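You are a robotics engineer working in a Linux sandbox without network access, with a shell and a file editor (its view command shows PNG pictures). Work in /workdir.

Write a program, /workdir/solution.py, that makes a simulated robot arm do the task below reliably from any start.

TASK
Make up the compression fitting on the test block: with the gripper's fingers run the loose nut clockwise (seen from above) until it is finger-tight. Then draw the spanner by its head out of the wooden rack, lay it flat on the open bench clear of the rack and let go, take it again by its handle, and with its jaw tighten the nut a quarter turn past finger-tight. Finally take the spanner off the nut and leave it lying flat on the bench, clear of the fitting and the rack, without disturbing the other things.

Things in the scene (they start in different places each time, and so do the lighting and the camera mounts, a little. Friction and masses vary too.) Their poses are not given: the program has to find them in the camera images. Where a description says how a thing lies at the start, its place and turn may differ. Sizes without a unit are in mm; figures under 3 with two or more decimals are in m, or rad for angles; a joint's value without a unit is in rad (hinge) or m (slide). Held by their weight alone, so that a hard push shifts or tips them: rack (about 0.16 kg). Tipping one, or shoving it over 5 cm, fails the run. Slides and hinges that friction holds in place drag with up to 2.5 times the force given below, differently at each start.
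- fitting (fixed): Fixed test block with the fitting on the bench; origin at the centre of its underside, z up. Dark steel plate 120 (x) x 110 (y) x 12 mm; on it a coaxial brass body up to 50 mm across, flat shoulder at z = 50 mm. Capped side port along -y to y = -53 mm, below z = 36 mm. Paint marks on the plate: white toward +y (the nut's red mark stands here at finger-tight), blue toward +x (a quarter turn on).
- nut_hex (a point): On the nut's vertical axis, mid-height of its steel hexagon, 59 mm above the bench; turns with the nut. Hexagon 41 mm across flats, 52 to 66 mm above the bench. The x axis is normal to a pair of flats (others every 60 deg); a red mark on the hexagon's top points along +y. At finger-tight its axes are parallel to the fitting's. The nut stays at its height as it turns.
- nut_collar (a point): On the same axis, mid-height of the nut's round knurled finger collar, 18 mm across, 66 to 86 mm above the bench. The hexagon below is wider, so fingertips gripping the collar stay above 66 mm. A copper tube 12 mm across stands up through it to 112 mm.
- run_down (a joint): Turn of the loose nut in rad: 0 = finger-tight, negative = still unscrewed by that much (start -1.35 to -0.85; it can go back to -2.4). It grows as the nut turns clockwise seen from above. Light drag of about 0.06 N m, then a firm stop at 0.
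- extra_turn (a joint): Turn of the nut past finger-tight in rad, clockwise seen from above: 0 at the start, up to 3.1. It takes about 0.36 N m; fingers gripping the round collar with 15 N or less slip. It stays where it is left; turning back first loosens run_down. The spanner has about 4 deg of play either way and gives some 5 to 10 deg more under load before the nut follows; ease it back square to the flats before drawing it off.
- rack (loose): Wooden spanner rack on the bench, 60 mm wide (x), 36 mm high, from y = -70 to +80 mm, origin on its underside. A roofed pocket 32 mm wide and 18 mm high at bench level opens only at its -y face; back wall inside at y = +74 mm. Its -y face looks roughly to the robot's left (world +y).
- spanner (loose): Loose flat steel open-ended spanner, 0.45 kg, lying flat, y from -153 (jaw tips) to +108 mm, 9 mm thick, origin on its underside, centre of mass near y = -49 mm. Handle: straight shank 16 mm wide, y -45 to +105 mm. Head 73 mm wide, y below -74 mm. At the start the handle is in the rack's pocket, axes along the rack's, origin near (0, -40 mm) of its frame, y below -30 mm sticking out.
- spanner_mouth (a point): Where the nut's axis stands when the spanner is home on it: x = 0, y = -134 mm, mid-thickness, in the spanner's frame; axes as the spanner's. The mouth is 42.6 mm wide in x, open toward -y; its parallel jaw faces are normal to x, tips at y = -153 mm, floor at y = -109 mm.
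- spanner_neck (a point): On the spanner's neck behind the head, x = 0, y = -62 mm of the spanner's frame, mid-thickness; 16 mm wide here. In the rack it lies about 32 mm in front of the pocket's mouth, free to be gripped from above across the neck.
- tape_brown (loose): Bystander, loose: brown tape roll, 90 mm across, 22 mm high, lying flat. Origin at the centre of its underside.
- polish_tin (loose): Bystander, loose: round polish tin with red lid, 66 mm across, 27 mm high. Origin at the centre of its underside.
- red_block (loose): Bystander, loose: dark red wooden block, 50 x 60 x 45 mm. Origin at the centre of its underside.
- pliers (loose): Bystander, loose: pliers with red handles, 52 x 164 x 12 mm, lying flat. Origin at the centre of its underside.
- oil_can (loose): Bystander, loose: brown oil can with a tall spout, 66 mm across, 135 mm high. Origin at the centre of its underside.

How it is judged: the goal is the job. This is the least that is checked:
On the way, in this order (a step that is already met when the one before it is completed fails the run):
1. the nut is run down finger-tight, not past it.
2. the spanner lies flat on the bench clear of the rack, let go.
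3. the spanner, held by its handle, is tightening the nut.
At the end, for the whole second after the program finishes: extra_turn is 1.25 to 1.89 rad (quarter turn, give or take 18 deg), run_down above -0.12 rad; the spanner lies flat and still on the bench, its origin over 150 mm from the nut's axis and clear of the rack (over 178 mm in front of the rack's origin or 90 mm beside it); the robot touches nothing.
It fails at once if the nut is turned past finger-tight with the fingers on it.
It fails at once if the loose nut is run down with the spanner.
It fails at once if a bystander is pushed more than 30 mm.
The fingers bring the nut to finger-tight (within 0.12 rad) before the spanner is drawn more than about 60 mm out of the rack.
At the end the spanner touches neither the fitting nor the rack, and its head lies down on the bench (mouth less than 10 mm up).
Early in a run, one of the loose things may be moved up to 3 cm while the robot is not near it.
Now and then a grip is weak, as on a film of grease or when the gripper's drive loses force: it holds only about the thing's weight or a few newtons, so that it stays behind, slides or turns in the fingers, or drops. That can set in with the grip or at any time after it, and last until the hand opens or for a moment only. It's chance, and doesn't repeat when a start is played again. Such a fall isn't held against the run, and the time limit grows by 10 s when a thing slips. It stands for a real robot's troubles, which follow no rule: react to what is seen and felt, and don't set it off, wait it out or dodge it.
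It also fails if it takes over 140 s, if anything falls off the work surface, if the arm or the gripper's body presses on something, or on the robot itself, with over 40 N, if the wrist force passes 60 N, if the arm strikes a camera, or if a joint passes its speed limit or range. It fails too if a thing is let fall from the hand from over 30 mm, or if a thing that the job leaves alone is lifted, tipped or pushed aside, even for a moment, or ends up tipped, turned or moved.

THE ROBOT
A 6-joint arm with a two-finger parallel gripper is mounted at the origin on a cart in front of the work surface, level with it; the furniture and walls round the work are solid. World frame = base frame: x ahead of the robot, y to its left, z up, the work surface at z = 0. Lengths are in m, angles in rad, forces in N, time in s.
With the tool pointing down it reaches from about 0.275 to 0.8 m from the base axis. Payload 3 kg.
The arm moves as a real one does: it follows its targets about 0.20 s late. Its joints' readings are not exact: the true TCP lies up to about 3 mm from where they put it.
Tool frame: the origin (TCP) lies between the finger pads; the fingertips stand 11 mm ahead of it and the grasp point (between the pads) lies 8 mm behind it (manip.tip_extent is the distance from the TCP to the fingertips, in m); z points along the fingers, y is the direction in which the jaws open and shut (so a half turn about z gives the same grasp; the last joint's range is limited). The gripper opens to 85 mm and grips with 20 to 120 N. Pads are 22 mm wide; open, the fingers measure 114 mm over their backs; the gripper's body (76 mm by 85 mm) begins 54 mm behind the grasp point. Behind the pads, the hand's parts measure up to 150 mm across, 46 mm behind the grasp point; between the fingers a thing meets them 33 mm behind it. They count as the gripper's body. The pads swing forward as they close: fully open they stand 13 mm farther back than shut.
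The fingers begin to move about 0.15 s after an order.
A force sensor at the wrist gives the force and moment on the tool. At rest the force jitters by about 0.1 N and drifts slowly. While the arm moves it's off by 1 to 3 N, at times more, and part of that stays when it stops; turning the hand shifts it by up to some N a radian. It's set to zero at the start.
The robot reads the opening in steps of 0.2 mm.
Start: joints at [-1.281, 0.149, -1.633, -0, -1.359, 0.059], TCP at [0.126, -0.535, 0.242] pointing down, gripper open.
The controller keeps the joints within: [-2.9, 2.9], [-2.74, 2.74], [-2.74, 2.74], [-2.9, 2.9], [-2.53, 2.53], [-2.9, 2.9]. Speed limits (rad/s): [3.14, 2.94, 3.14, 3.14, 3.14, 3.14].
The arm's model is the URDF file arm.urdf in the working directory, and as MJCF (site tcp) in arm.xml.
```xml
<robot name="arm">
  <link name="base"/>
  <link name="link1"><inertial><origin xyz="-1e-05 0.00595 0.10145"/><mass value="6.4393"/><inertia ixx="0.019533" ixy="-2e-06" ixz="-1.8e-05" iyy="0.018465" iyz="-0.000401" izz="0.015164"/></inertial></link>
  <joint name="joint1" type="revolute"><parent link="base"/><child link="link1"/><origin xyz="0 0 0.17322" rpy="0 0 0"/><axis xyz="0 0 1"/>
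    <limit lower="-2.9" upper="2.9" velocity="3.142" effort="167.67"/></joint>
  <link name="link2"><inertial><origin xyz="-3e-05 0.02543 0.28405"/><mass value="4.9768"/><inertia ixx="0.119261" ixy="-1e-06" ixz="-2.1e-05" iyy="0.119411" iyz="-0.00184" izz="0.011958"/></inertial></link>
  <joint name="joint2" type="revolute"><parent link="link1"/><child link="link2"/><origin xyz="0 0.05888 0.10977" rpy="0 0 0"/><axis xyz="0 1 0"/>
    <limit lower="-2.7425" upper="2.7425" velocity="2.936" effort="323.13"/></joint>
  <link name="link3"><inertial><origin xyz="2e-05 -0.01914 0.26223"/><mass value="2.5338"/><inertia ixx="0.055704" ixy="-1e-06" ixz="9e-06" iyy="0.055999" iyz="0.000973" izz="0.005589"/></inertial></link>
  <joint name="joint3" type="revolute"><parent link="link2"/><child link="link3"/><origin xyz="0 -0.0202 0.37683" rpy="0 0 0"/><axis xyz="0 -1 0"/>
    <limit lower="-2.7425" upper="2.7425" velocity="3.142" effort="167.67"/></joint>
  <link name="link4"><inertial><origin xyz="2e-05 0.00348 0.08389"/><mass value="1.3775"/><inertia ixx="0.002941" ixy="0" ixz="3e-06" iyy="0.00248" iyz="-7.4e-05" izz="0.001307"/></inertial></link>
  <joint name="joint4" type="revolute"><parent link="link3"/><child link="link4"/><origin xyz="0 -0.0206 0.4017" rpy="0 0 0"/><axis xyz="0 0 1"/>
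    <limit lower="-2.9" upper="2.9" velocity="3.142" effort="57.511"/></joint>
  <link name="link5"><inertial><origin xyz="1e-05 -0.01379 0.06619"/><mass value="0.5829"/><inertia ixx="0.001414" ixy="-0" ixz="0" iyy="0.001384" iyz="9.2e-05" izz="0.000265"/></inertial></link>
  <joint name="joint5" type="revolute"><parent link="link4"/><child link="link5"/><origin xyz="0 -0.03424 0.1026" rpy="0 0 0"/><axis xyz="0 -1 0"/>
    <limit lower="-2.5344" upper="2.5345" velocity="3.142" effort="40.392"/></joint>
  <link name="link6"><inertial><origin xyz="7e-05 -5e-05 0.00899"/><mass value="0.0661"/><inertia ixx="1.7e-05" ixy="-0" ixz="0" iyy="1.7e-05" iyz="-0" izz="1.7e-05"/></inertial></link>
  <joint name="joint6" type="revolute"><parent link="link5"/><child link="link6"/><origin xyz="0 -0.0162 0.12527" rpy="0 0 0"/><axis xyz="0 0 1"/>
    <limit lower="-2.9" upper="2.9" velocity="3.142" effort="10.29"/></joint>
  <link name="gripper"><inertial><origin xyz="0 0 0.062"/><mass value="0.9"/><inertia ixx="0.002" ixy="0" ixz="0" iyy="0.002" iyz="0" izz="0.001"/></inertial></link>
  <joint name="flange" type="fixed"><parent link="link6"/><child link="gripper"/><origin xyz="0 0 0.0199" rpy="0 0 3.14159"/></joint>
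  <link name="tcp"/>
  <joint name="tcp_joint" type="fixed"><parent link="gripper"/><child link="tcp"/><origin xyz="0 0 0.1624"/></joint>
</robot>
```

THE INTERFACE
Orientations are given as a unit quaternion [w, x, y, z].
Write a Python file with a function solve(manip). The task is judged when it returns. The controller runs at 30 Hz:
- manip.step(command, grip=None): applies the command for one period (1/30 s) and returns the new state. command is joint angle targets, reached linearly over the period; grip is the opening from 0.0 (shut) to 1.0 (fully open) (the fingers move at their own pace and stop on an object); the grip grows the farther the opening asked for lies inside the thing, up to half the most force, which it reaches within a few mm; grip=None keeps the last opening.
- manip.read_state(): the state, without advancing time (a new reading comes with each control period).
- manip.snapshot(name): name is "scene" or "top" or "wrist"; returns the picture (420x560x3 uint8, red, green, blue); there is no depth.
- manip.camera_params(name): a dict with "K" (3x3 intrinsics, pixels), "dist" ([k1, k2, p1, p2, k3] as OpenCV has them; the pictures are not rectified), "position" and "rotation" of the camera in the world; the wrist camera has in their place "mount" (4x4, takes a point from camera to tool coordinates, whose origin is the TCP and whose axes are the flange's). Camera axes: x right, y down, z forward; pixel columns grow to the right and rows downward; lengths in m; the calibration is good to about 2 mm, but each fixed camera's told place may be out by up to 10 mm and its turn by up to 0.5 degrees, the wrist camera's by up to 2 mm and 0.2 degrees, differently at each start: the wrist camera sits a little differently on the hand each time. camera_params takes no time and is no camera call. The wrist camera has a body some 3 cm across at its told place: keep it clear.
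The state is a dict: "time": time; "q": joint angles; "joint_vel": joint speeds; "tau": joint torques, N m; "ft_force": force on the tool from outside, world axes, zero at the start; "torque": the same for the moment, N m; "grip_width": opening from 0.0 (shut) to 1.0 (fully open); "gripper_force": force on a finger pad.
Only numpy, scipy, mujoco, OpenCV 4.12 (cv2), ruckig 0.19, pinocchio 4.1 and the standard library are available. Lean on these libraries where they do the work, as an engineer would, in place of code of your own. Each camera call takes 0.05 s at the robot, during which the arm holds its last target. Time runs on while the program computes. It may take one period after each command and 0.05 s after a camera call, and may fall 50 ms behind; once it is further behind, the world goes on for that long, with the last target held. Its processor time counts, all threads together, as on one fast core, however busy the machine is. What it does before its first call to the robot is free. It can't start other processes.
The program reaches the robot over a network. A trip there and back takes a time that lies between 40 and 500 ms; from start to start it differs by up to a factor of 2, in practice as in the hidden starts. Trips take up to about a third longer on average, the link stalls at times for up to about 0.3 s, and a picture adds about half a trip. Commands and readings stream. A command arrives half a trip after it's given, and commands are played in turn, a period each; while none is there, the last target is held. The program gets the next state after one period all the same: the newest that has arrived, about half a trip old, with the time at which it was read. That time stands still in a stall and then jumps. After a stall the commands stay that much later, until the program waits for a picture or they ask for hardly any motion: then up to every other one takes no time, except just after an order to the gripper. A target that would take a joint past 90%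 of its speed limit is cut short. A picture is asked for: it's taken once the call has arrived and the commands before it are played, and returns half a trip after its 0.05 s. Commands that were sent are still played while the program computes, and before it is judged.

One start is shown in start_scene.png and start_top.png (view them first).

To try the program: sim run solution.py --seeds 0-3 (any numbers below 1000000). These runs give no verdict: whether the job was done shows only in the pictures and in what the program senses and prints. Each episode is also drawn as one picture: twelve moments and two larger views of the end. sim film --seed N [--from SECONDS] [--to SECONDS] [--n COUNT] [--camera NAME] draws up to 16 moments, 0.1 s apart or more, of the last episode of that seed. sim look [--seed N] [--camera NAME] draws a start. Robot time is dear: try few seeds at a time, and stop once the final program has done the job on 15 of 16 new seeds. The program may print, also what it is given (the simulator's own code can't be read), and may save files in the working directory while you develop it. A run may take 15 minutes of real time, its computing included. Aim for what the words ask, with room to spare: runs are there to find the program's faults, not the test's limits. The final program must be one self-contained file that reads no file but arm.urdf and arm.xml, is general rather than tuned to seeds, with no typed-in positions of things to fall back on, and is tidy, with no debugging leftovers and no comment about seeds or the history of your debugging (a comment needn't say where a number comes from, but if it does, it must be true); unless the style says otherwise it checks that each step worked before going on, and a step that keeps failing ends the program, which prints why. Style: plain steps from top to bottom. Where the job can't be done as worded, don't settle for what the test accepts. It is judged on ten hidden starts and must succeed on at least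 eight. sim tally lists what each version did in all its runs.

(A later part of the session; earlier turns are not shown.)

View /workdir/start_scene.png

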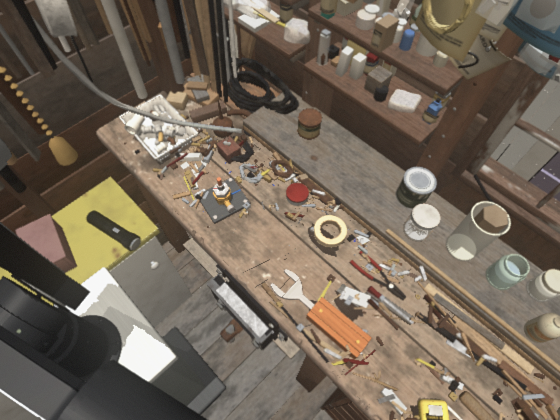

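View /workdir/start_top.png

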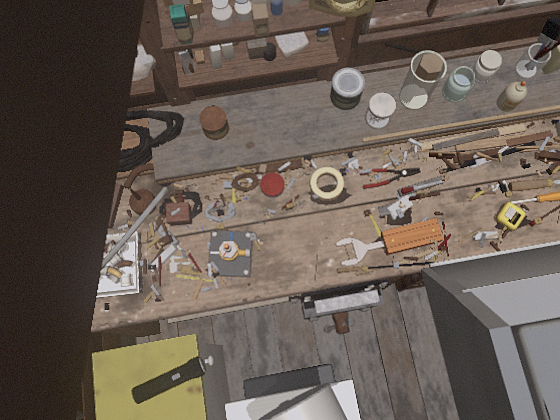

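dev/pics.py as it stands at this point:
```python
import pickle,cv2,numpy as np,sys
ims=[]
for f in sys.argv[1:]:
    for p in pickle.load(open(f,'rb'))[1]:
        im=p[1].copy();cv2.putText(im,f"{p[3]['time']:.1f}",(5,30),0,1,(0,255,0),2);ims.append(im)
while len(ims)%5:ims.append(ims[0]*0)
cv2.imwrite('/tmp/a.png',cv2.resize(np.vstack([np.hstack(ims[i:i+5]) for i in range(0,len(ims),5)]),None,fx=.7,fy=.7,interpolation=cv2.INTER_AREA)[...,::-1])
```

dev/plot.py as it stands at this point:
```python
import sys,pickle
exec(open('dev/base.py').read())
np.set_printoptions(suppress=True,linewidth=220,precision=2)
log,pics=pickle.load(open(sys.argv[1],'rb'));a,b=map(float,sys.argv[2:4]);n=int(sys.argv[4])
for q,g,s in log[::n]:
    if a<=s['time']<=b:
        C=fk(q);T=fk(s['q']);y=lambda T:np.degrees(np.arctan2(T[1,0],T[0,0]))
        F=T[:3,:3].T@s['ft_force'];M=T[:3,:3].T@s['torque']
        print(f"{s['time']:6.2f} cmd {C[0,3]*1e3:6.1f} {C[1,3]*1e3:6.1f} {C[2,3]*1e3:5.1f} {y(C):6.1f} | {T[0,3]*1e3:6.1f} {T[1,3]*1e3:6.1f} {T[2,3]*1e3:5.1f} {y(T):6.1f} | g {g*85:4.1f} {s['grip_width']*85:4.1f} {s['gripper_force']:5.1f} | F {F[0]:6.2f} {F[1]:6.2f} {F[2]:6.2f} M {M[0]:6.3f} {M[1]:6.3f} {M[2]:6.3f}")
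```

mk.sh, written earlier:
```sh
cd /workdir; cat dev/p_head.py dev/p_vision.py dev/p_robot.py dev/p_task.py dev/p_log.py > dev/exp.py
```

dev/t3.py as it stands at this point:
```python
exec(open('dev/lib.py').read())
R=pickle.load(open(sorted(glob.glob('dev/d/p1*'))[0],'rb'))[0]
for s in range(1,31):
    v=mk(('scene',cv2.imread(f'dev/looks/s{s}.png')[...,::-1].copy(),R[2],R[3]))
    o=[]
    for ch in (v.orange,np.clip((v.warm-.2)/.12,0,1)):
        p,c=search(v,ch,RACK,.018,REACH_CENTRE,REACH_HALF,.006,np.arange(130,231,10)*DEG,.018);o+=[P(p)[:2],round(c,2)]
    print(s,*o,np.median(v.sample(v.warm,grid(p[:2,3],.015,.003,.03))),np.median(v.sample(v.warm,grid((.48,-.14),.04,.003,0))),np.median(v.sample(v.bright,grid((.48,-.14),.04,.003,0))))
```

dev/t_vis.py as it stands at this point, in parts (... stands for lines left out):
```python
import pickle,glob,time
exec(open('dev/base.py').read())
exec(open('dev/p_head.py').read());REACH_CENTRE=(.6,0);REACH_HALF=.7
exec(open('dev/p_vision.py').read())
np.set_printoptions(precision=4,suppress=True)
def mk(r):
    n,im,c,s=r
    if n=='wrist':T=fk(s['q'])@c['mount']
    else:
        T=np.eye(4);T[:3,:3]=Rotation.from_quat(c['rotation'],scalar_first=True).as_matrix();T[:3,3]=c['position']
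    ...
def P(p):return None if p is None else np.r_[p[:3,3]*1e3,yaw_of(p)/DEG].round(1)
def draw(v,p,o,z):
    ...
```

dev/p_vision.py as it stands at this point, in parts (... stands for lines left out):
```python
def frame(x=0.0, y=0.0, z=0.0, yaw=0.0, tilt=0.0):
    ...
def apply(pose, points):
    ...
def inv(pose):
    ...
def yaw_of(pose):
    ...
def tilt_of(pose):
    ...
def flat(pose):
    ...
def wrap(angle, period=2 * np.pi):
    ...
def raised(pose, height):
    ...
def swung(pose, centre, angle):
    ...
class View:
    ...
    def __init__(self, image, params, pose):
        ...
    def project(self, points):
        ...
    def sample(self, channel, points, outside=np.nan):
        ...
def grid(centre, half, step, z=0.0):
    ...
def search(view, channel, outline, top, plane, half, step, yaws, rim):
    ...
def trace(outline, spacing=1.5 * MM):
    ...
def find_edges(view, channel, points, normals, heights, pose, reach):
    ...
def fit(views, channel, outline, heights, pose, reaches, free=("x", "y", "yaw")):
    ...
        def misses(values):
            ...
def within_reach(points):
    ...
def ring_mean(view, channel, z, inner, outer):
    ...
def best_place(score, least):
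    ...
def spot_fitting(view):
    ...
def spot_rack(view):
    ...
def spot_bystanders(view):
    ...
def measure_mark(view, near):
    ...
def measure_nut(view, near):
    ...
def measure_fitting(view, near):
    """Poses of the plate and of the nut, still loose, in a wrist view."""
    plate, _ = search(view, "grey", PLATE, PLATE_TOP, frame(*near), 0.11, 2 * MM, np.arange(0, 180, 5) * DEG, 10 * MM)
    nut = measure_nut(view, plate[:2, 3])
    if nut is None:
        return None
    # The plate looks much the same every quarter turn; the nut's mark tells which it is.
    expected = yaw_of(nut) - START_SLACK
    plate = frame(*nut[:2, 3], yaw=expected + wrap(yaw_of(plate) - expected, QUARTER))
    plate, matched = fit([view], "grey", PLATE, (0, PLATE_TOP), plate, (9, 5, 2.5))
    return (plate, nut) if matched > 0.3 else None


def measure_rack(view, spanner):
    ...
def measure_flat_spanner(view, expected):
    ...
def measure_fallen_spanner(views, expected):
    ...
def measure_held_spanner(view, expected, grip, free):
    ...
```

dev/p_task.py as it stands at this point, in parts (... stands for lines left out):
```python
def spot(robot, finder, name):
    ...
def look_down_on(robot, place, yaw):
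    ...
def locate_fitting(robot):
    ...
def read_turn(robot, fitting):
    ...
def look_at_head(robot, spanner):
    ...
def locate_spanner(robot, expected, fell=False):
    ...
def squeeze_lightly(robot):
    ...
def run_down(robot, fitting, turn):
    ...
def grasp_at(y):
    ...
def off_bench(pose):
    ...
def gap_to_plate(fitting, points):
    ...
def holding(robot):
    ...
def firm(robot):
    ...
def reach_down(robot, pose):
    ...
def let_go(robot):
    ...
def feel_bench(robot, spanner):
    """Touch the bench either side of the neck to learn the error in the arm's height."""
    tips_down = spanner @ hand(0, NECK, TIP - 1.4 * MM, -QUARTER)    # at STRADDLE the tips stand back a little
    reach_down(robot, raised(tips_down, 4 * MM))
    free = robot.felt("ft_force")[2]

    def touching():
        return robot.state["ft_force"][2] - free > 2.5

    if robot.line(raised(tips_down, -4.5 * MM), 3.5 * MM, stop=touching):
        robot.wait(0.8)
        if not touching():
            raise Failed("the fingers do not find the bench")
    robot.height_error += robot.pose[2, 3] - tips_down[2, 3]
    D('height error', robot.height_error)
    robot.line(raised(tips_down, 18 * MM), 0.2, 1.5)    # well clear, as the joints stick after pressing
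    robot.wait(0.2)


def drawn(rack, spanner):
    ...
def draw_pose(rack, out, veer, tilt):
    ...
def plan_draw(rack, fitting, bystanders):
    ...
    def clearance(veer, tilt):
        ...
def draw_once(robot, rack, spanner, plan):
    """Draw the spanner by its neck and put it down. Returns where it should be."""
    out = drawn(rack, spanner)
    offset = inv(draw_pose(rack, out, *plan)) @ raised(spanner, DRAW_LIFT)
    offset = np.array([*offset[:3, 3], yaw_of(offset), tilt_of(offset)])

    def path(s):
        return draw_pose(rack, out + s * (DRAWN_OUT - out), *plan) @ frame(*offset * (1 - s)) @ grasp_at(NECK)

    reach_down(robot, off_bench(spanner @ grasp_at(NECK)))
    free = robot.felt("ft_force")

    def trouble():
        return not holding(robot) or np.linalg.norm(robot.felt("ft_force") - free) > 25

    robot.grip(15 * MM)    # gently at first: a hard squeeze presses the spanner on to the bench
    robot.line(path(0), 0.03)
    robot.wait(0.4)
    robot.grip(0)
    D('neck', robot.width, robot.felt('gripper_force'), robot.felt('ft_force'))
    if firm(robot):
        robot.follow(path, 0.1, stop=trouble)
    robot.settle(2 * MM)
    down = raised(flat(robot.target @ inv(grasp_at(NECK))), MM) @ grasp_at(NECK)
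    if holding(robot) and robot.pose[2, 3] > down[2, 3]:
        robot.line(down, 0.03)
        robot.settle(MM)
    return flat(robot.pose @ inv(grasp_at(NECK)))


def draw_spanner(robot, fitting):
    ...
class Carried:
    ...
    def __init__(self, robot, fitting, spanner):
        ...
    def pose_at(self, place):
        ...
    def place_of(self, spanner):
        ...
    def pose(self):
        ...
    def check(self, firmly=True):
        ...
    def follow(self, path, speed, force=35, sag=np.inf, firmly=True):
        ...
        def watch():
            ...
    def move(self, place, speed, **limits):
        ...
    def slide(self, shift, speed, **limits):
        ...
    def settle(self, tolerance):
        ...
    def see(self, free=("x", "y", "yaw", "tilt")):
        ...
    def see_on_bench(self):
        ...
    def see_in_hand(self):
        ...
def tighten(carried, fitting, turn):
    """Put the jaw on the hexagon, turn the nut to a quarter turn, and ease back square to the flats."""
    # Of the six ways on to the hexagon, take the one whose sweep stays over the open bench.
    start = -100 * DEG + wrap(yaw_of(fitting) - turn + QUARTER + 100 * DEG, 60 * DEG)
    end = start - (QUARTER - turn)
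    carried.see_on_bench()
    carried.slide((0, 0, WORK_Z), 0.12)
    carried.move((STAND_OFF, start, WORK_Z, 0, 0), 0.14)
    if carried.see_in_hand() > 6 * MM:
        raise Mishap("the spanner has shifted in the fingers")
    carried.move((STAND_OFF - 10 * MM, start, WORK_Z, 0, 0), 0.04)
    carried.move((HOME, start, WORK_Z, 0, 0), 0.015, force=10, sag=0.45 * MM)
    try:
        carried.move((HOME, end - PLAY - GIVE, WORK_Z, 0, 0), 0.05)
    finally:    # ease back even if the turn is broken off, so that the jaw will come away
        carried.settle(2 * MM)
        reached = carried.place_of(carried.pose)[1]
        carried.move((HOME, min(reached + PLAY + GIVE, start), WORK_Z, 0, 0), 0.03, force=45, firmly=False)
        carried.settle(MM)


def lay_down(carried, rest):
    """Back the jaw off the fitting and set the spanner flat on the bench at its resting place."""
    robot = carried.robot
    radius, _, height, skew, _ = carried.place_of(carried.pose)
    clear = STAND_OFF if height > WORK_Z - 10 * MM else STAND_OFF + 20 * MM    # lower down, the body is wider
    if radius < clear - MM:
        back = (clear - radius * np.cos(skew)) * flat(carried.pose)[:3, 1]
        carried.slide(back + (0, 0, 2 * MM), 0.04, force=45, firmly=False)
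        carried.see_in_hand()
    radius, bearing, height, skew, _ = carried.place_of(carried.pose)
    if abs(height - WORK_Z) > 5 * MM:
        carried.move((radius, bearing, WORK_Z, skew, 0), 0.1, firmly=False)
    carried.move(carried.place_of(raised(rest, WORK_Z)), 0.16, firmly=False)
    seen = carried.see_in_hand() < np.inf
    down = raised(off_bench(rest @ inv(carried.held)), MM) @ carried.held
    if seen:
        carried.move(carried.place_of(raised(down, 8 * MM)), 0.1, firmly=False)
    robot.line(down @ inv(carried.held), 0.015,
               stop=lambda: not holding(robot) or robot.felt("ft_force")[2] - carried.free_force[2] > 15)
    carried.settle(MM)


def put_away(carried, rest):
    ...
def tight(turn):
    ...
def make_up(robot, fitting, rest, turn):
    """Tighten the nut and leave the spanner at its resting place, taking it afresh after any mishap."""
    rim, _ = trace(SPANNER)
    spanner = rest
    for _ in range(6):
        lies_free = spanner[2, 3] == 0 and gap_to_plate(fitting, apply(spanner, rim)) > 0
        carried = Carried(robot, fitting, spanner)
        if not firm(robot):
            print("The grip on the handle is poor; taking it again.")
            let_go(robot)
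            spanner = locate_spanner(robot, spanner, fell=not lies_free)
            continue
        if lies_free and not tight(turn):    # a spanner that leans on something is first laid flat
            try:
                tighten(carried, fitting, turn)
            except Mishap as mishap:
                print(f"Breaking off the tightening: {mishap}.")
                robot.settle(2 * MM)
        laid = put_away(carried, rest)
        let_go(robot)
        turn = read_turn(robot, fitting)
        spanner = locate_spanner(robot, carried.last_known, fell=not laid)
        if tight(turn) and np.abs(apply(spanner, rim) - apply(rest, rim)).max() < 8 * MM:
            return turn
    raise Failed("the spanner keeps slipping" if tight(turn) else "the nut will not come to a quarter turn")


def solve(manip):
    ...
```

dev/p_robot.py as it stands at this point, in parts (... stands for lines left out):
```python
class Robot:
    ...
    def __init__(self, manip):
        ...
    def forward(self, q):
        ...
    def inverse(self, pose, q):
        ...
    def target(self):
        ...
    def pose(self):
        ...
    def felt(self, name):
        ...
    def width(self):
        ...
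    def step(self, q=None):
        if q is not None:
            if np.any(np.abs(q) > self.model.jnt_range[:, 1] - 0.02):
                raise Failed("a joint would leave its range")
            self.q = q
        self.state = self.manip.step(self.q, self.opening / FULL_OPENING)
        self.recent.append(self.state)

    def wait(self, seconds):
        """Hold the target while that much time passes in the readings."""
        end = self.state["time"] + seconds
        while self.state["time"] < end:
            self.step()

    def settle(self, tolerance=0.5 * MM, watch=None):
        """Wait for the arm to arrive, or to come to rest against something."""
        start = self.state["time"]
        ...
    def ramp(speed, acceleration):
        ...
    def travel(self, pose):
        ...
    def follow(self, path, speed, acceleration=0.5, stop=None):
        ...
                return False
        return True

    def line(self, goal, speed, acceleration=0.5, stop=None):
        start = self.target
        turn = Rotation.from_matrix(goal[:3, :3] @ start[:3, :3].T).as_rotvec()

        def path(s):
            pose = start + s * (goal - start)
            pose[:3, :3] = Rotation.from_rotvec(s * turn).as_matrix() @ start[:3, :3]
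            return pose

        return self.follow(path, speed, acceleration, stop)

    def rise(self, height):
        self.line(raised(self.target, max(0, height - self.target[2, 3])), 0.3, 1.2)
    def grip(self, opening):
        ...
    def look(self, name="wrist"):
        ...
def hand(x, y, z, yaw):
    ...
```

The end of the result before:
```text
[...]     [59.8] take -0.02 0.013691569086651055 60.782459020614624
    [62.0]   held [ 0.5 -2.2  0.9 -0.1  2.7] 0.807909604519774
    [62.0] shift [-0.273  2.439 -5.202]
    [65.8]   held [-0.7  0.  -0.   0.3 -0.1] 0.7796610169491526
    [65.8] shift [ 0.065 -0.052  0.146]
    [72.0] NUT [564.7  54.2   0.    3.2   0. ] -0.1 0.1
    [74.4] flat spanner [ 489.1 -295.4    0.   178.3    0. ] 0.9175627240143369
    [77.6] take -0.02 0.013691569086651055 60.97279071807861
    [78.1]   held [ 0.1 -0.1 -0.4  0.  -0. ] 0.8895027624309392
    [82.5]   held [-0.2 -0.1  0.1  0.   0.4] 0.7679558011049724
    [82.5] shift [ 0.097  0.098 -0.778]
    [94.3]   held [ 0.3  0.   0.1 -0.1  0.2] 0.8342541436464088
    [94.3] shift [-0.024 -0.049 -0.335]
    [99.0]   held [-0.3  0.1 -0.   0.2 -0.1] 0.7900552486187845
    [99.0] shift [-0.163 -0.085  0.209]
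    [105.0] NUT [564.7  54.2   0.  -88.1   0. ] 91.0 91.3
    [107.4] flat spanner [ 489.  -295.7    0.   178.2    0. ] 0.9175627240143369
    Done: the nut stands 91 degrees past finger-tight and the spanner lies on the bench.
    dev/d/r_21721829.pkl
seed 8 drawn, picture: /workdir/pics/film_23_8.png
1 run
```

```bash
cd /workdir; python dev/pics.py dev/d/r_21590185.pkl; python dev/plot.py dev/d/r_21590185.pkl 50 58 6;  python dev/plot.py dev/d/r_21501294.pkl 27.5 34 8; sim film --seed 7 --from 55 --to 59 --n 12 --camera scene
```

View /tmp/a.png

```text
 50.03 cmd  459.5  -46.1  67.3   62.8 |  455.2  -54.7  67.3   62.8 | g  0.0 13.7  58.6 | F  -1.71  -1.58   4.21 M  0.037 -0.172 -0.033
 50.19 cmd  460.8  -43.4  67.3   62.8 |  456.3  -52.6  67.3   62.8 | g  0.0 13.7  58.6 | F  -1.85  -1.62   4.02 M  0.037 -0.178 -0.032
 50.42 cmd  462.2  -40.8  67.3   62.8 |  457.9  -49.6  67.3   62.8 | g  0.0 13.7  58.6 | F  -1.53  -1.82   3.67 M  0.039 -0.165 -0.021
 50.62 cmd  463.6  -38.1  67.3   62.8 |  459.4  -46.8  67.3   62.8 | g  0.0 13.7  58.6 | F  -1.41  -1.76   4.19 M  0.046 -0.163 -0.035
 50.82 cmd  464.9  -35.4  67.3   62.8 |  460.8  -44.3  67.3   62.8 | g  0.0 13.7  58.6 | F  -1.75  -1.79   4.02 M  0.041 -0.171 -0.006
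 51.03 cmd  465.8  -33.7  67.3   62.8 |  462.4  -41.4  67.3   62.8 | g  0.0 13.7  58.6 | F  -1.52  -1.38   4.30 M  0.046 -0.169 -0.043
 51.20 cmd  461.9  -31.6  67.3   60.6 |  463.5  -39.1  67.3   62.8 | g  0.0 13.7  58.6 | F  -1.74  -1.64   4.03 M  0.039 -0.168 -0.018
 51.37 cmd  453.4  -26.3  67.3   55.6 |  464.4  -37.5  67.2   62.8 | g  0.0 13.7  58.6 | F  -1.45  -1.32   4.36 M  0.006 -0.155 -0.038
 51.51 cmd  445.4  -20.3  67.3   50.6 |  464.8  -35.8  67.3   62.8 | g  0.0 13.7  58.6 | F  -1.68  -1.88   4.27 M  0.040 -0.164 -0.027
 51.81 cmd  438.0  -13.7  67.3   45.6 |  465.6  -32.9  67.2   61.8 | g  0.0 13.7  58.7 | F  -2.06  -2.87   4.11 M  0.303 -0.242 -0.213
 52.02 cmd  431.1   -6.4  67.3   40.6 |  458.8  -28.5  66.2   57.8 | g  0.0 13.7  58.7 | F  -1.84  -3.51   3.06 M  0.354 -0.212 -0.241
 52.17 cmd  424.9    1.5  67.3   35.6 |  452.7  -24.2  66.9   54.0 | g  0.0 13.7  58.7 | F  -1.40   2.38   5.24 M -0.785 -0.285 -0.313
 52.43 cmd  419.5    9.9  67.3   30.6 |  442.4  -16.0  67.0   47.6 | g  0.0 13.7  58.7 | F  -2.78   4.13   4.88 M -0.929 -0.354 -0.232
 52.62 cmd  414.8   18.7  67.3   25.6 |  435.3   -9.1  67.0   42.7 | g  0.0 13.7  58.7 | F  -3.10   3.80   4.56 M -1.024 -0.469 -0.190
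 52.83 cmd  410.8   27.9  67.3   20.6 |  428.4   -1.0  67.0   37.4 | g  0.0 13.7  58.7 | F  -3.37   4.94   4.67 M -1.130 -0.502 -0.123
 52.91 cmd  407.7   37.4  67.3   15.6 |  426.1    2.1  67.0   35.5 | g  0.0 13.7  58.7 | F  -2.60   5.13   5.00 M -1.183 -0.507 -0.107
 53.23 cmd  405.4   47.2  67.3   10.6 |  417.5   16.0  67.0   27.4 | g  0.0 13.7  58.7 | F  -1.85   5.77   5.16 M -1.226 -0.303 -0.058
 53.41 cmd  404.0   57.1  67.3    5.6 |  413.7   23.9  67.1   23.0 | g  0.0 13.7  58.7 | F  -0.69   5.72   4.57 M -1.255 -0.168 -0.028
 53.62 cmd  403.5   67.1  67.3    0.6 |  410.0   33.7  67.1   17.8 | g  0.0 13.7  58.7 | F  -0.53   6.18   4.35 M -1.278 -0.005 -0.012
 53.72 cmd  403.8   77.1  67.3   -4.4 |  408.6   38.4  67.2   15.3 | g  0.0 13.7  58.7 | F   0.08   6.39   4.54 M -1.300  0.085  0.011
 54.00 cmd  405.0   87.0  67.3   -9.4 |  405.8   51.5  67.2    8.6 | g  0.0 13.7  58.7 | F   1.84   6.43   4.69 M -1.310  0.336  0.014
 54.16 cmd  407.1   96.8  67.3  -14.4 |  404.9   59.3  67.3    4.6 | g  0.0 13.7  58.6 | F   3.15   6.64   5.22 M -1.307  0.645  0.025
 54.31 cmd  410.0  106.4  67.3  -19.4 |  404.3   66.6  67.4    0.9 | g  0.0 13.7  58.6 | F   6.92   6.45   5.50 M -1.318  1.371  0.008
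 54.63 cmd  413.7  115.7  67.3  -24.4 |  404.9   82.3  68.3   -7.2 | g  0.0 13.7  58.6 | F  13.07   5.86   6.74 M -1.173  2.314 -0.050
 54.80 cmd  418.2  124.6  67.3  -29.4 |  406.2   90.4  68.2  -11.4 | g  0.0 13.7  58.6 | F  14.13   6.45   7.42 M -1.134  2.382 -0.074
 55.03 cmd  423.5  133.1  67.3  -34.4 |  408.8  101.1  68.1  -17.0 | g  0.0 13.7  58.6 | F  13.46   6.18   6.61 M -1.129  2.429 -0.086
 55.23 cmd  426.0  136.6  67.3  -36.5 |  412.0  110.1  67.9  -21.8 | g  0.0 13.7  58.7 | F  13.36   6.12   6.06 M -1.121  2.352 -0.092
 55.38 cmd  426.0  136.6  67.3  -36.5 |  414.8  116.5  67.8  -25.3 | g  0.0 13.7  58.7 | F  12.43   6.42   6.12 M -1.144  2.269 -0.086
 55.62 cmd  426.0  136.6  67.3  -36.5 |  420.7  127.5  67.5  -31.6 | g  0.0 13.7  58.7 | F  12.72   5.90   5.99 M -1.132  2.334 -0.078
 55.79 cmd  426.0  136.6  67.3  -36.5 |  424.4  133.2  67.4  -35.0 | g  0.0 13.7  58.7 | F  14.00   6.26   6.17 M -1.149  2.482 -0.044
 55.98 cmd  425.6  136.1  67.3  -36.2 |  426.0  135.5  67.3  -36.4 | g  0.0 13.7  58.8 | F  14.46   5.54   5.57 M -1.080  2.627 -0.100
 56.23 cmd  422.3  131.3  67.3  -33.3 |  426.3  136.0  67.4  -36.8 | g  0.0 13.7  58.7 | F  14.51   5.61   5.83 M -1.041  2.629 -0.118
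 56.42 cmd  419.2  126.2  67.3  -30.3 |  426.4  136.0  67.4  -36.8 | g  0.0 13.7  58.7 | F  14.50   5.59   5.83 M -1.042  2.633 -0.123
 56.59 cmd  417.4  123.1  67.3  -28.5 |  426.4  136.0  67.4  -36.6 | g  0.0 13.7  58.7 | F  14.61   6.34   5.64 M -1.188  2.645  0.017
 56.83 cmd  417.4  123.1  67.3  -28.5 |  423.6  135.1  67.1  -33.5 | g  0.0 14.2   0.0 | F  -0.40   0.04   0.15 M  0.005 -0.019 -0.005
 56.95 cmd  417.4  123.1  67.3  -28.5 |  419.9  132.4  66.9  -31.5 | g  0.0  0.2   0.0 | F  -0.61  -0.38   0.39 M  0.009 -0.040 -0.006
 57.23 cmd  417.4  123.1  67.3  -28.5 |  416.8  124.7  67.4  -28.9 | g  0.0  0.0   0.0 | F  -0.54   0.13  -0.16 M  0.002 -0.031 -0.006
 57.42 cmd  417.4  123.1  67.3  -28.5 |  417.0  123.4  67.3  -28.6 | g 34.0  0.0   0.0 | F  -0.65  -0.32   0.38 M -0.001 -0.023 -0.011
 57.62 cmd  417.4  123.1  67.3  -28.5 |  417.3  123.1  67.3  -28.5 | g 34.0  0.0   0.0 | F  -0.92  -0.23   0.29 M  0.004 -0.035 -0.007
 57.83 cmd  417.4  123.1  67.3  -28.5 |  417.3  123.1  67.3  -28.5 | g 34.0  0.0   0.0 | F  -0.94  -0.22   0.26 M  0.006 -0.031 -0.014
 57.97 cmd  417.4  123.1  67.3  -28.5 |  417.3  123.1  67.3  -28.5 | g 34.0 16.9   0.0 | F  -0.93  -0.18   0.13 M -0.000 -0.029 -0.008
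 27.70 cmd  495.9 -284.6  12.1   83.9 |  494.6 -284.0  25.7   83.9 | g 34.0 34.0   0.0 | F  -2.70   0.61  -0.05 M -0.049 -0.157 -0.100
 27.98 cmd  495.9 -284.6  12.1   83.9 |  496.5 -284.9  17.1   83.9 | g 34.0 34.0   0.0 | F  -2.12   0.96  -0.21 M -0.035 -0.151 -0.098
 28.26 cmd  495.9 -284.6  12.1   83.9 |  496.4 -284.9  13.1   83.9 | g 34.0 34.0   0.0 | F  -2.46   0.70   0.09 M -0.045 -0.153 -0.098
 28.51 cmd  495.9 -284.6  12.1   83.9 |  496.5 -284.9  12.8   83.9 | g 15.0 34.0   0.0 | F  -2.63   0.67  -0.07 M -0.036 -0.160 -0.105
 28.79 cmd  495.9 -284.6  12.1   83.9 |  496.5 -284.9  12.7   83.9 | g 15.0 34.0   0.0 | F  -2.63   0.67  -0.07 M -0.039 -0.158 -0.096
 29.06 cmd  495.9 -284.6  12.1   83.9 |  496.5 -284.9  12.6   83.9 | g 15.0 30.4   0.0 | F  -2.67   0.79  -0.01 M -0.040 -0.156 -0.105
 29.32 cmd  495.9 -284.6  12.1   83.9 |  496.6 -285.0  12.7   84.0 | g 15.0 15.3  15.8 | F  -3.15   0.46   0.11 M  0.018 -0.273 -0.085
 29.59 cmd  495.9 -284.6  15.1   83.9 |  496.7 -285.0  12.7   84.0 | g 15.0 15.3  15.8 | F  -3.27   0.40   0.15 M  0.023 -0.282 -0.090
 29.86 cmd  495.9 -284.6  15.1   83.9 |  496.6 -284.9  12.7   84.0 | g 15.0 15.3  16.4 | F  -3.36   2.38  -5.94 M -0.349 -0.293 -0.091
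 30.12 cmd  495.9 -284.6  15.1   83.9 |  496.6 -284.9  12.7   84.0 | g  0.0 15.3  16.4 | F  -3.35   2.44  -5.83 M -0.349 -0.293 -0.086
 30.34 cmd  495.9 -284.6  15.1   83.9 |  496.6 -284.9  12.7   84.0 | g  0.0 15.3  16.4 | F  -3.37   2.28  -5.72 M -0.346 -0.297 -0.087
 30.65 cmd  495.9 -284.6  15.1   83.9 |  496.6 -284.9  12.8   84.0 | g  0.0 13.7  61.0 | F  -1.17  -1.17 -19.96 M  0.330  0.116 -0.091
 30.88 cmd  496.2 -280.3  15.1   83.9 |  496.6 -284.9  12.8   84.0 | g  0.0 13.7  61.0 | F  -1.15  -1.17 -20.01 M  0.331  0.120 -0.083
 31.18 cmd  496.4 -258.6  15.1   84.7 |  496.6 -284.9  12.8   84.0 | g  0.0 13.7  61.0 | F  -1.20  -1.16 -20.03 M  0.335  0.117 -0.077
 31.46 cmd  494.9 -235.7  15.1   86.3 |  497.1 -283.0  12.8   84.0 | g  0.0 13.7  61.0 | F  -8.02   1.18 -19.95 M -0.121 -1.085 -0.102
 31.70 cmd  490.5 -212.7  15.1   88.9 |  496.6 -266.8  12.8   84.5 | g  0.0 13.7  61.2 | F  -7.78   1.25 -20.50 M -0.157 -1.075 -0.088
 31.96 cmd  479.7 -190.3  15.1   93.6 |  495.7 -245.1  12.8   85.9 | g  0.0 13.7  61.1 | F  -7.27   2.10 -20.36 M -0.223 -1.031 -0.084
 32.25 cmd  467.6 -168.9  15.1   98.2 |  492.0 -219.9  12.8   88.2 | g  0.0 13.7  61.0 | F  -7.05   2.22 -19.95 M -0.292 -1.000 -0.058
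 32.52 cmd  466.6 -146.4  15.1   98.3 |  482.6 -196.5  12.8   92.6 | g  0.0 13.7  61.0 | F  -6.63   2.28 -19.28 M -0.463 -0.895 -0.039
 32.79 cmd  463.6 -124.8  15.1   98.3 |  469.7 -174.7  12.8   97.2 | g  0.0 13.7  60.7 | F  -6.97   1.30 -16.84 M -0.172 -0.926 -0.074
 33.06 cmd  462.8 -119.7  15.1   98.3 |  466.9 -152.6  12.8   98.3 | g  0.0 13.7  60.8 | F  -7.24  -0.05 -17.99 M -0.038 -0.976 -0.096
 33.30 cmd  462.8 -119.7  15.1   98.3 |  464.6 -132.7  12.7   98.4 | g  0.0 13.7  60.8 | F  -6.79   0.70 -17.71 M -0.098 -0.931 -0.105
 33.56 cmd  462.8 -119.7  15.1   98.3 |  462.9 -122.0  12.7   98.5 | g  0.0 13.7  60.7 | F  -6.68   0.14 -16.82 M -0.093 -0.904 -0.109
 33.87 cmd  462.8 -119.7  15.1   98.3 |  462.7 -120.7  12.7   98.5 | g  0.0 13.7  60.7 | F  -6.81   0.35 -17.01 M -0.075 -0.936 -0.112
picture: /workdir/pics/part_1_7.png
```

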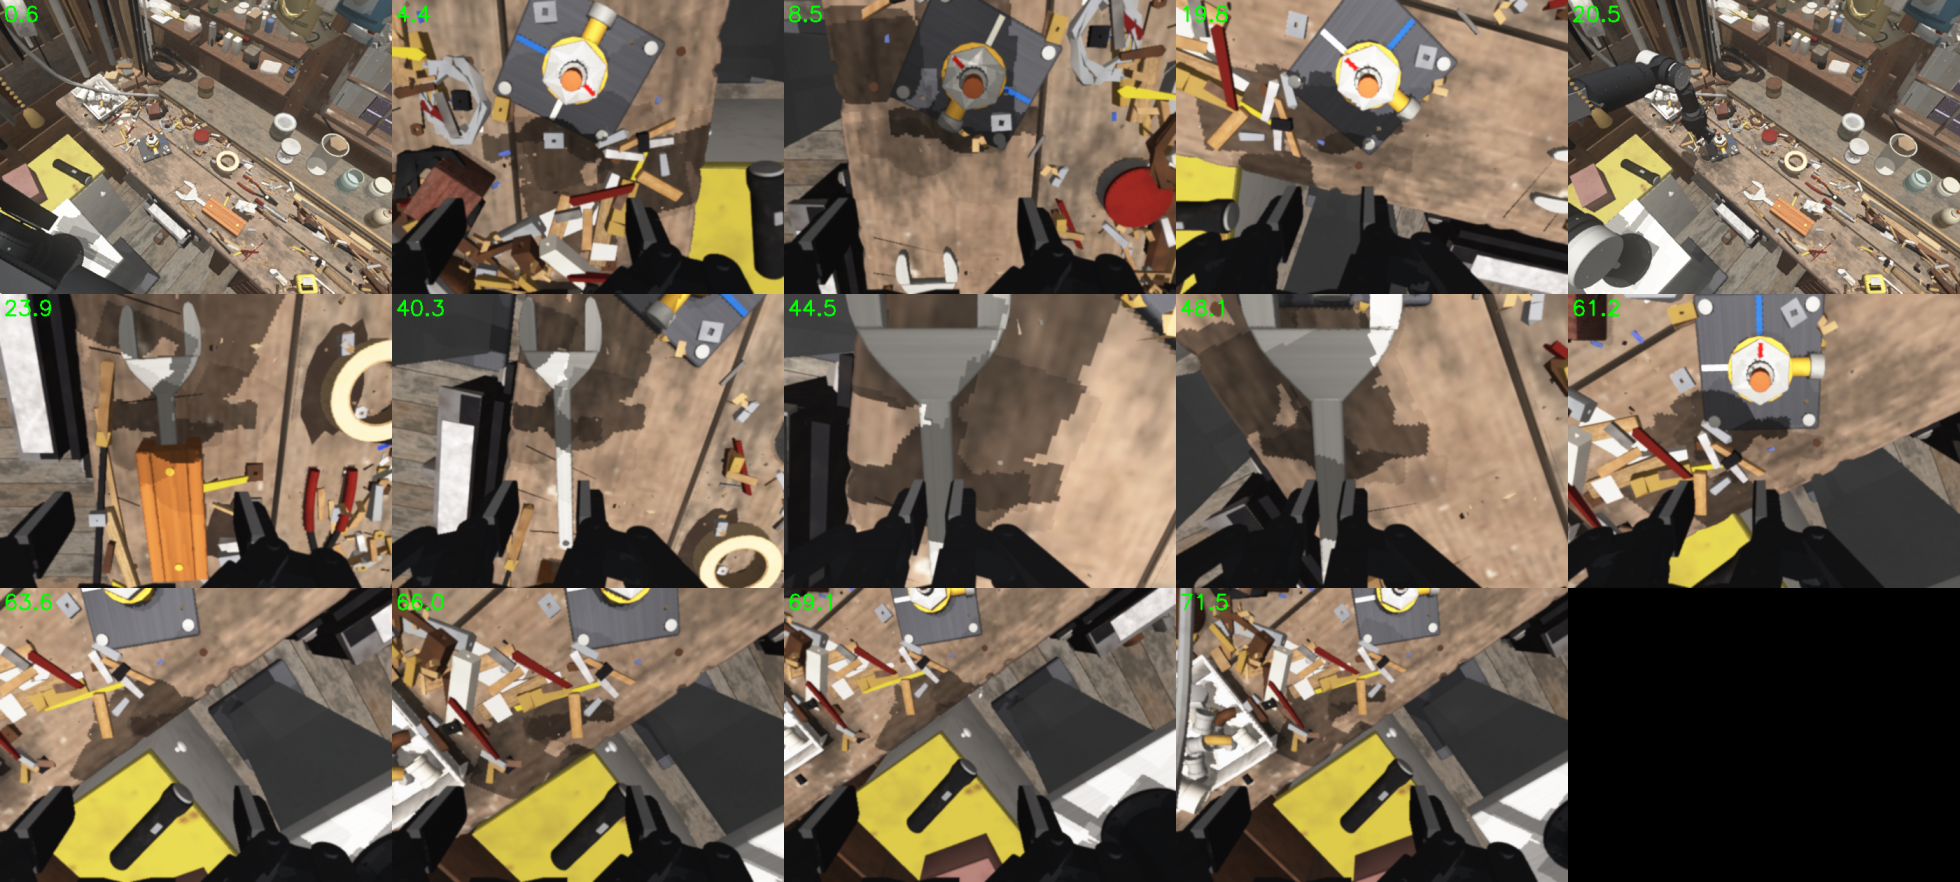

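View /workdir/pics/part_1_7.png

```bash
cd /workdir; python - <<'E'
import pickle,numpy as np
log,_=pickle.load(open('dev/d/r_21590185.pkl','rb'))
f=np.array([[s['time'],np.linalg.norm(s['ft_force'])] for _,_,s in log]);print(f[f[:,1]>20][::4].round(1).T)
E
python dev/plot.py dev/d/r_21590185.pkl 26 29.6 4 | cut -c1-110
```

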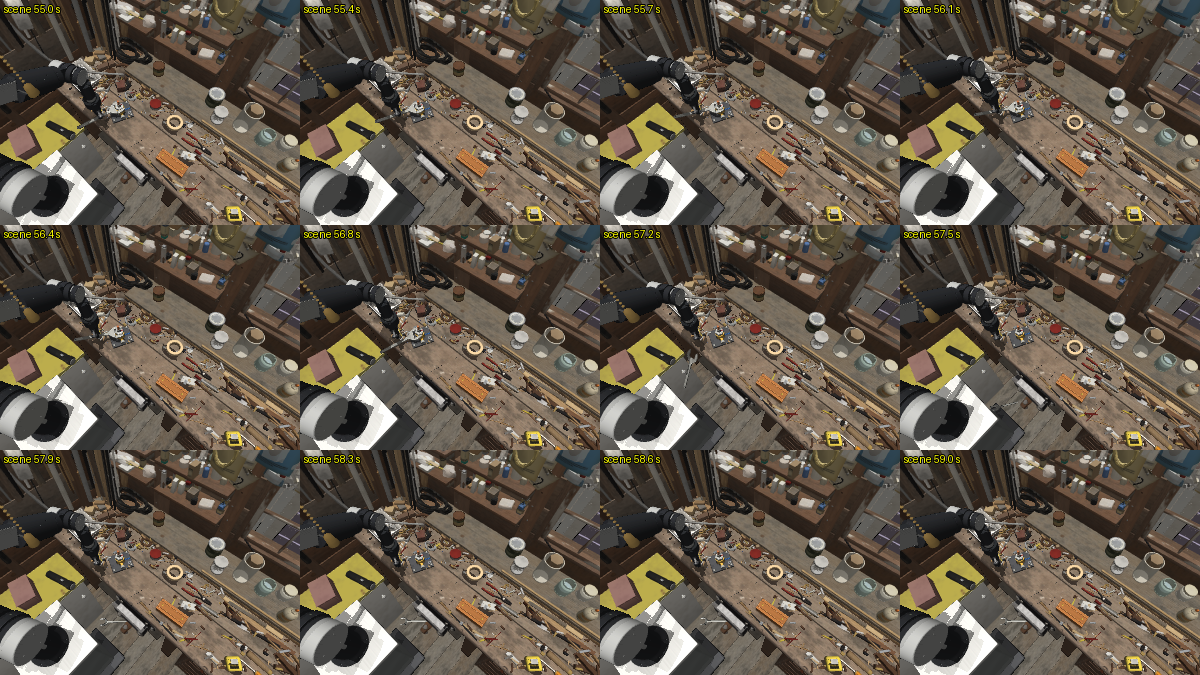

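```text
[[28.5 28.6 28.8 28.9 29.1 43.7 44.6 44.7 44.8 45.  45.1 45.2]
 [21.  28.5 34.4 39.2 28.7 21.8 21.8 21.7 21.9 21.9 21.9 21.8]]
 26.02 cmd  465.9 -223.4  13.6   93.0 |  465.6 -223.2  15.0   93.0 | g 34.0 34.0   0.0 | F  -0.85  -2.15   0.3
 26.15 cmd  465.9 -223.4  13.6   93.0 |  466.0 -223.4  14.3   93.0 | g 34.0 34.0   0.0 | F  -0.87  -2.31  -0.1
 26.28 cmd  465.9 -223.4  13.6   93.0 |  466.1 -223.4  14.0   93.0 | g 34.0 34.0   0.0 | F  -0.75  -2.57  -0.1
 26.40 cmd  465.9 -223.4  13.2   93.0 |  466.0 -223.4  13.8   93.0 | g 34.0 34.0   0.0 | F  -0.80  -2.30  -0.1
 26.57 cmd  465.9 -223.4  12.8   93.0 |  466.0 -223.3  13.7   93.0 | g 34.0 34.0   0.0 | F  -0.80  -2.35  -0.0
 26.67 cmd  465.9 -223.4  12.3   93.0 |  466.0 -223.3  13.6   93.0 | g 34.0 34.0   0.0 | F  -0.87  -2.17  -0.2
 26.79 cmd  465.9 -223.4  11.8   93.0 |  465.9 -223.3  13.6   93.0 | g 34.0 34.0   0.0 | F  -0.88  -2.26  -0.0
 26.96 cmd  465.9 -223.4  11.4   93.0 |  465.9 -223.3  13.5   93.0 | g 34.0 34.0   0.0 | F  -0.96  -2.26  -0.0
 27.08 cmd  465.9 -223.4  10.9   93.0 |  465.9 -223.3  13.2   93.0 | g 34.0 34.0   0.0 | F  -0.87  -2.31  -0.1
 27.21 cmd  465.9 -223.4  10.4   93.0 |  465.9 -223.3  12.8   93.0 | g 34.0 34.0   0.0 | F  -0.88  -2.12  -0.0
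 27.37 cmd  465.9 -223.4  10.0   93.0 |  465.9 -223.3  12.3   93.0 | g 34.0 34.0   0.0 | F  -0.96  -2.12  -0.1
 27.49 cmd  465.9 -223.4   9.5   93.0 |  465.9 -223.3  11.9   93.0 | g 34.0 34.0   0.0 | F  -0.75  -2.21  -0.0
 27.62 cmd  465.9 -223.4   9.0   93.0 |  465.9 -223.3  11.4   93.0 | g 34.0 34.0   0.0 | F  -0.76  -2.13  -0.0
 27.75 cmd  465.9 -223.4   8.6   93.0 |  465.9 -223.3  11.0   93.0 | g 34.0 34.0   0.0 | F  -0.95  -2.37  -0.0
 27.86 cmd  465.9 -223.4   8.1   93.0 |  465.9 -223.3  10.6   93.0 | g 34.0 34.0   0.0 | F  -0.96  -2.11  -0.2
 27.99 cmd  465.9 -223.4   7.6   93.0 |  465.9 -223.3  10.1   93.0 | g 34.0 34.0   0.0 | F  -1.01  -2.15   0.0
 28.04 cmd  465.9 -223.4   7.2   93.0 |  465.9 -223.3  10.0   93.0 | g 34.0 34.0   0.0 | F  -0.90  -2.15  -0.0
 28.29 cmd  465.9 -223.4   6.7   93.0 |  465.9 -223.3   9.5   93.0 | g 34.0 34.0   4.7 | F   0.18  -3.26  -9.6
 28.43 cmd  465.9 -223.4  11.2   93.0 |  465.9 -223.4   9.4   93.0 | g 34.0 34.0   8.0 | F   4.26  -2.33 -16.2
 28.57 cmd  465.9 -223.4  24.5   93.0 |  465.9 -223.4   9.4   93.0 | g 34.0 34.0  11.7 | F   5.99  -4.47 -23.5
 28.68 cmd  465.9 -223.4  27.5   93.0 |  466.0 -223.4   9.4   93.0 | g 34.0 34.0  14.2 | F   6.42  -4.74 -28.3
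 28.81 cmd  465.9 -223.4  27.5   93.0 |  466.0 -223.4   9.3   93.0 | g 34.0 34.0  17.4 | F   6.99  -5.01 -35.0
 28.93 cmd  465.9 -223.4  27.4   93.0 |  466.0 -223.4   9.3   93.0 | g 34.0 34.0  19.0 | F   7.07  -5.08 -38.2
 29.09 cmd  465.9 -223.4  24.0   93.0 |  465.8 -223.4   9.7   93.0 | g 34.0 34.0   0.0 | F  -0.22  -2.46   0.5
 29.19 cmd  465.9 -223.4  15.7   93.0 |  464.3 -222.8  13.4   93.0 | g 34.0 34.0   0.0 | F  -0.74  -2.53   0.3
 29.32 cmd  465.9 -223.4  12.1   93.0 |  463.5 -222.4  20.2   93.0 | g 34.0 34.0   0.0 | F  -0.73  -2.27  -0.3
 29.38 cmd  465.9 -223.4  12.1   93.0 |  463.7 -222.5  22.3   93.0 | g 34.0 34.0   0.0 | F  -0.99  -1.87  -0.2
```

```bash
cd /workdir; cat > dev/t5.py <<'E'
exec(open('dev/lib.py').read())
D=lambda *a:0
seen=set()
for f in sorted(glob.glob('dev/d/r_*')):
    p=pickle.load(open(f,'rb'))[1];V=[mk(r) for r in p[:4]];near=spot_fitting(V[0]);k=tuple(near.round(3))
    if k in seen:continue
    seen.add(k)
    a=measure_fitting(V[1],near);b=measure_fitting(V[2],a[1][:2,3]);ax=(a[1][:2,3]+b[1][:2,3])/2
    t=yaw_of(measure_nut(V[3],b[1][:2,3]))
    for v,n in ((V[1],a[1]),(V[2],b[1])):v.pose=frame(*(ax-n[:2,3]))@v.pose
    y=(yaw_of(a[0])+yaw_of(b[0]))/2
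    j,m=fit(V[1:3],'grey',PLATE,(0,PLATE_TOP),frame(*ax,yaw=y),(4,2.5),free=('yaw',))
    j2,m2=fit(V[1:3],'grey',PLATE,(0,PLATE_TOP),frame(*ax,yaw=y),(4,2.5),free=('x','y','z','yaw'))
    print(f[-12:],(np.array([yaw_of(a[0]),yaw_of(b[0]),yaw_of(j),yaw_of(j2)])-t)/DEG,round(m,2),round(m2,2),P(j2)[:3]-np.r_[ax*1e3,0])
E
python dev/t5.py
```

```text
19674646.pkl [-0.162 -0.113  2.219 -0.076] 0.35 0.67 [ 0.034 -0.172 -6.3  ]
19675036.pkl [-0.239 -0.048 -1.652  0.096] 0.4 0.77 [-0.204 -0.109 -5.8  ]
19835269.pkl [-1.034 -0.302 -1.351 -0.206] 0.59 0.97 [-0.095  0.021 -4.3  ]
20456623.pkl [-0.062  1.491  1.49  -0.009] 0.59 0.94 [-0.06  -0.099 -4.8  ]
20881210.pkl [ 0.232  0.008 -1.271  0.172] 0.51 0.88 [-0.048 -0.115 -4.5  ]
20958980.pkl [ 0.014  0.045 -2.071  0.145] 0.41 0.97 [-0.05  -0.088 -6.3  ]
21039045.pkl [ 0.117 -0.043  1.404  0.022] 0.44 0.77 [-0.17  -0.112 -4.3  ]
21324341.pkl [ 0.11   0.059  2.547 -0.169] 0.28 0.66 [ 0.085  0.082 -7.5  ]
21501294.pkl [-0.027  0.018 -2.948 -0.017] 0.4 0.95 [ 0.051  0.159 -8.3  ]
21590185.pkl [-0.381 -2.303 -2.158 -0.145] 0.47 0.85 [-0.078  0.064 -5.7  ]
21721829.pkl [-0.075 -0.089  2.257 -0.145] 0.39 0.78 [-0.098  0.023 -7.2  ]
```

```bash
cd /workdir; python - <<'E'
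s=open('dev/p_vision.py').read()
s=s.replace('''    plate, matched = fit([view], "grey", PLATE, (0, PLATE_TOP), plate, (9, 5, 2.5))
''','''    # Its dark outline reads a little small, which the free height takes up.
    plate, matched = fit([view], "grey", PLATE, (0, PLATE_TOP), plate, (9, 5, 2.5), free=("x", "y", "z", "yaw"))
''')
open('dev/p_vision.py','w').write(s)
s=open('dev/p_task.py').read()
a=s.index('    reach_down(robot, raised(tips_down, 4 * MM))');b=s.index("    robot.height_error +=")
s=s[:a]+'''    reach_down(robot, raised(tips_down, 3.5 * MM))
    free = robot.felt("ft_force")[2]

    def touching():
        return robot.state["ft_force"][2] - free > 2

    # In short steps, so that late readings cannot make it press hard.
    for depth in np.array([0.8, 2, 3.2, 4.4]) * MM:
        robot.line(raised(tips_down, -depth), 5 * MM, stop=touching)
        robot.wait(1.3, until=touching)
        if touching():
            break
    else:
        raise Failed("the fingers do not find the bench")
'''+s[b:]
s=s.replace('''    def path(s):
        return draw_pose(rack, out + s * (DRAWN_OUT - out), *plan) @ frame(*offset * (1 - s)) @ grasp_at(NECK)
''','''    def path(s):
        pose = draw_pose(rack, out + s * (DRAWN_OUT - out), *plan) @ frame(*offset * (1 - s))
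        return raised(pose, 3.5 * MM * (1 - s) ** 4) @ grasp_at(NECK)    # higher at first, to unstick the joints
''').replace("- free) > 25","- free) > 30").replace("    robot.line(path(0), 0.03)\n    robot.wait(0.4)","    robot.line(path(0), 0.03)\n    robot.wait(0.5)")
s=s.replace('''        carried.settle(2 * MM)
        reached''','''        carried.robot.wait(0.3)
        reached''').replace('''force=45, firmly=False)
        carried.settle(MM)''','''force=45, firmly=False)''')
s=s.replace("lies_free = spanner[2, 3] == 0 and","lies_free = np.allclose(spanner, flat(spanner)) and")
s=s.replace("start = -100 * DEG + wrap(yaw_of(fitting) - turn + QUARTER + 100 * DEG, 60 * DEG)","start = -95 * DEG + wrap(yaw_of(fitting) - turn + QUARTER + 95 * DEG, 60 * DEG)")
s=s.replace("take the one whose sweep stays over the open bench.","take the one with the handle between the bystanders and the bench's front.")
open('dev/p_task.py','w').write(s)
s=open('dev/p_robot.py').read()
s=s.replace('''    def wait(self, seconds):
        """Hold the target while that much time passes in the readings."""
        end = self.state["time"] + seconds
        while self.state["time"] < end:''','''    def wait(self, seconds, until=None):
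        """Hold the target while that much time passes in the readings, or until() holds."""
        end = self.state["time"] + seconds
        while self.state["time"] < end and not (until and until()):''')
open('dev/p_robot.py','w').write(s)
E
sh dev/mk.sh; sim run dev/exp.py --seeds 12-15 2>&1 | grep -v "fitting \[\|squeeze\|rack \[\|  held\|drawn, pic"
```

```text
seed 12: ran (69.96 s, 0.55 s of it while the program computed)
  peaks (forces smoothed over 0.04 s; joint_speed as a share of its limit): {'wrist_N': 17.81, 'joint_speed': 0.68}
  printed:
    [18.2] NUT [531.    0.8   0.  -25.1   0. ] -1.1 -0.1
    [21.8] flat spanner [ 481.5 -420.8    0.   175.4    0. ] 0.9175627240143369
    [22.0] plan [0. 0.] 0.029302937693434443 [(array([ 0.624, -0.2  ]), 0.045), (array([ 0.648, -0.096]), 0.033)]
    [25.6] height error -4.379267833387601e-05
    [30.0] neck 0.013691569086651055 59.517178773880005 [ 1.901 -0.424  4.473]
    [37.4] flat spanner [ 497.8 -257.2    0.   175.     0. ] 0.9306569343065694
    [37.4] drawn 0.022456142292678963
    [40.6] take -0.02 0.013691569086651055 60.80097556114197
    [44.6] shift [ 0.16  -0.064 -0.358]
    [55.4] shift [-0.031 -0.198  0.124]
    [60.2] shift [-0.52  -0.059 -0.667]
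    [66.0] NUT [ 531.1    0.8    0.  -116.7    0. ] 91.9 91.5
    [68.4] flat spanner [ 497.7 -257.2    0.   175.     0. ] 0.927797833935018
    Done: the nut stands 91 degrees past finger-tight and the spanner lies on the bench.
    dev/d/r_21902728.pkl
seed 13: ran (69.45 s, 0.57 s of it while the program computed)
  peaks (forces smoothed over 0.04 s; joint_speed as a share of its limit): {'wrist_N': 18.86, 'joint_speed': 0.68}
  printed:
    [18.7] NUT [592.9  96.7   0.  -24.1   0. ] -1.6 -0.2
    [22.4] flat spanner [ 488.7 -265.     0.   174.7    0. ] 0.989247311827957
    [22.5] plan [4. 0.] 0.013041455839855602 [(array([ 0.66 , -0.168]), 0.045), (array([ 0.66 , -0.028]), 0.033)]
    [26.3] height error -9.799010098646144e-05
    [30.9] neck 0.013691569086651055 61.021576166152954 [ 2.616 -0.919 -4.85 ]
    [38.6] flat spanner [ 499.6 -100.6    0.   177.9    0. ] 0.8387096774193549
    [38.6] drawn 0.021901270832832595
    [41.7] take -0.02 0.013691569086651055 60.73585653305054
    [45.5] shift [ 0.108 -0.085 -1.524]
    [56.2] shift [-0.076 -0.029 -0.126]
    [59.9] shift [-0.096  0.002  0.215]
    [65.7] NUT [ 593.    96.9    0.  -115.5    0. ] 90.8 91.2
    [67.9] flat spanner [ 499.7 -100.7    0.   177.8    0. ] 0.8483754512635379
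    Done: the nut stands 91 degrees past finger-tight and the spanner lies on the bench.
    dev/d/r_21901706.pkl
seed 14: ran (70.31 s, 0.56 s of it while the program computed)
  peaks (forces smoothed over 0.04 s; joint_speed as a share of its limit): {'wrist_N': 21.31, 'joint_speed': 0.68}
  printed:
    [18.8] NUT [553.6  -8.8   0.   17.4   0. ] -0.3 -0.6
    [22.5] flat spanner [ 477.1 -302.     0.  -178.8    0. ] 0.953405017921147
    [22.6] plan [6. 0.] 0.014973282964038243 [(array([ 0.664, -0.216]), 0.045), (array([ 0.664, -0.092]), 0.033)]
    [26.3] height error -0.00010197541862824906
    [30.9] neck 0.013691569086651055 60.99683475494385 [ 0.354  0.43  -5.083]
    [38.3] flat spanner [ 458.1 -142.3    0.  -172.     0. ] 0.953405017921147
    [38.3] drawn 0.022420226992034303
    [41.5] take -0.02 0.013691569086651055 60.733959674835205
    [46.5] shift [ 0.215 -0.15  -1.711]
    [57.3] shift [ 0.146 -0.207  0.504]
    [60.5] shift [-0.493 -0.132 -0.043]
    [66.4] NUT [553.9  -8.6   0.  -74.5   0. ] 92.7 91.3
    [68.7] flat spanner [ 457.8 -141.8    0.  -172.2    0. ] 0.9390681003584229
    Done: the nut stands 91 degrees past finger-tight and the spanner lies on the bench.
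    dev/d/r_21901263.pkl
seed 15: ran (69.67 s, 0.54 s of it while the program computed)
  peaks (forces smoothed over 0.04 s; joint_speed as a share of its limit): {'wrist_N': 18.76, 'joint_speed': 0.67}
  printed:
    [17.9] NUT [615.8  92.3   0.  -22.2   0. ] -1.1 0.0
    [21.4] flat spanner [ 486.5 -392.2    0.   178.6    0. ] 0.956989247311828
    [21.6] plan [0. 0.] 0.0859300412330368 [(array([ 0.668, -0.252]), 0.045), (array([ 0.672, -0.076]), 0.033)]
    [25.0] height error -6.428695506111026e-05
    [29.6] neck 0.013691569086651055 59.319682359695435 [-0.149 -2.494  2.362]
    [36.9] flat spanner [ 492.5 -228.5    0.   177.9    0. ] 0.9530685920577617
    [36.9] drawn 0.022304494847532635
    [39.9] take -0.02 0.013691569086651055 59.69963800907135
    [44.4] shift [ 0.224 -0.067 -0.456]
    [54.9] shift [-0.058  0.079 -0.318]
    [59.9] shift [-0.423 -0.059 -0.804]
    [65.8] NUT [ 616.    92.3    0.  -113.5    0. ] 91.9 91.3
    [68.2] flat spanner [ 491.9 -228.8    0.   177.7    0. ] 0.946236559139785
    Done: the nut stands 91 degrees past finger-tight and the spanner lies on the bench.
    dev/d/r_21902188.pkl
4 run
```

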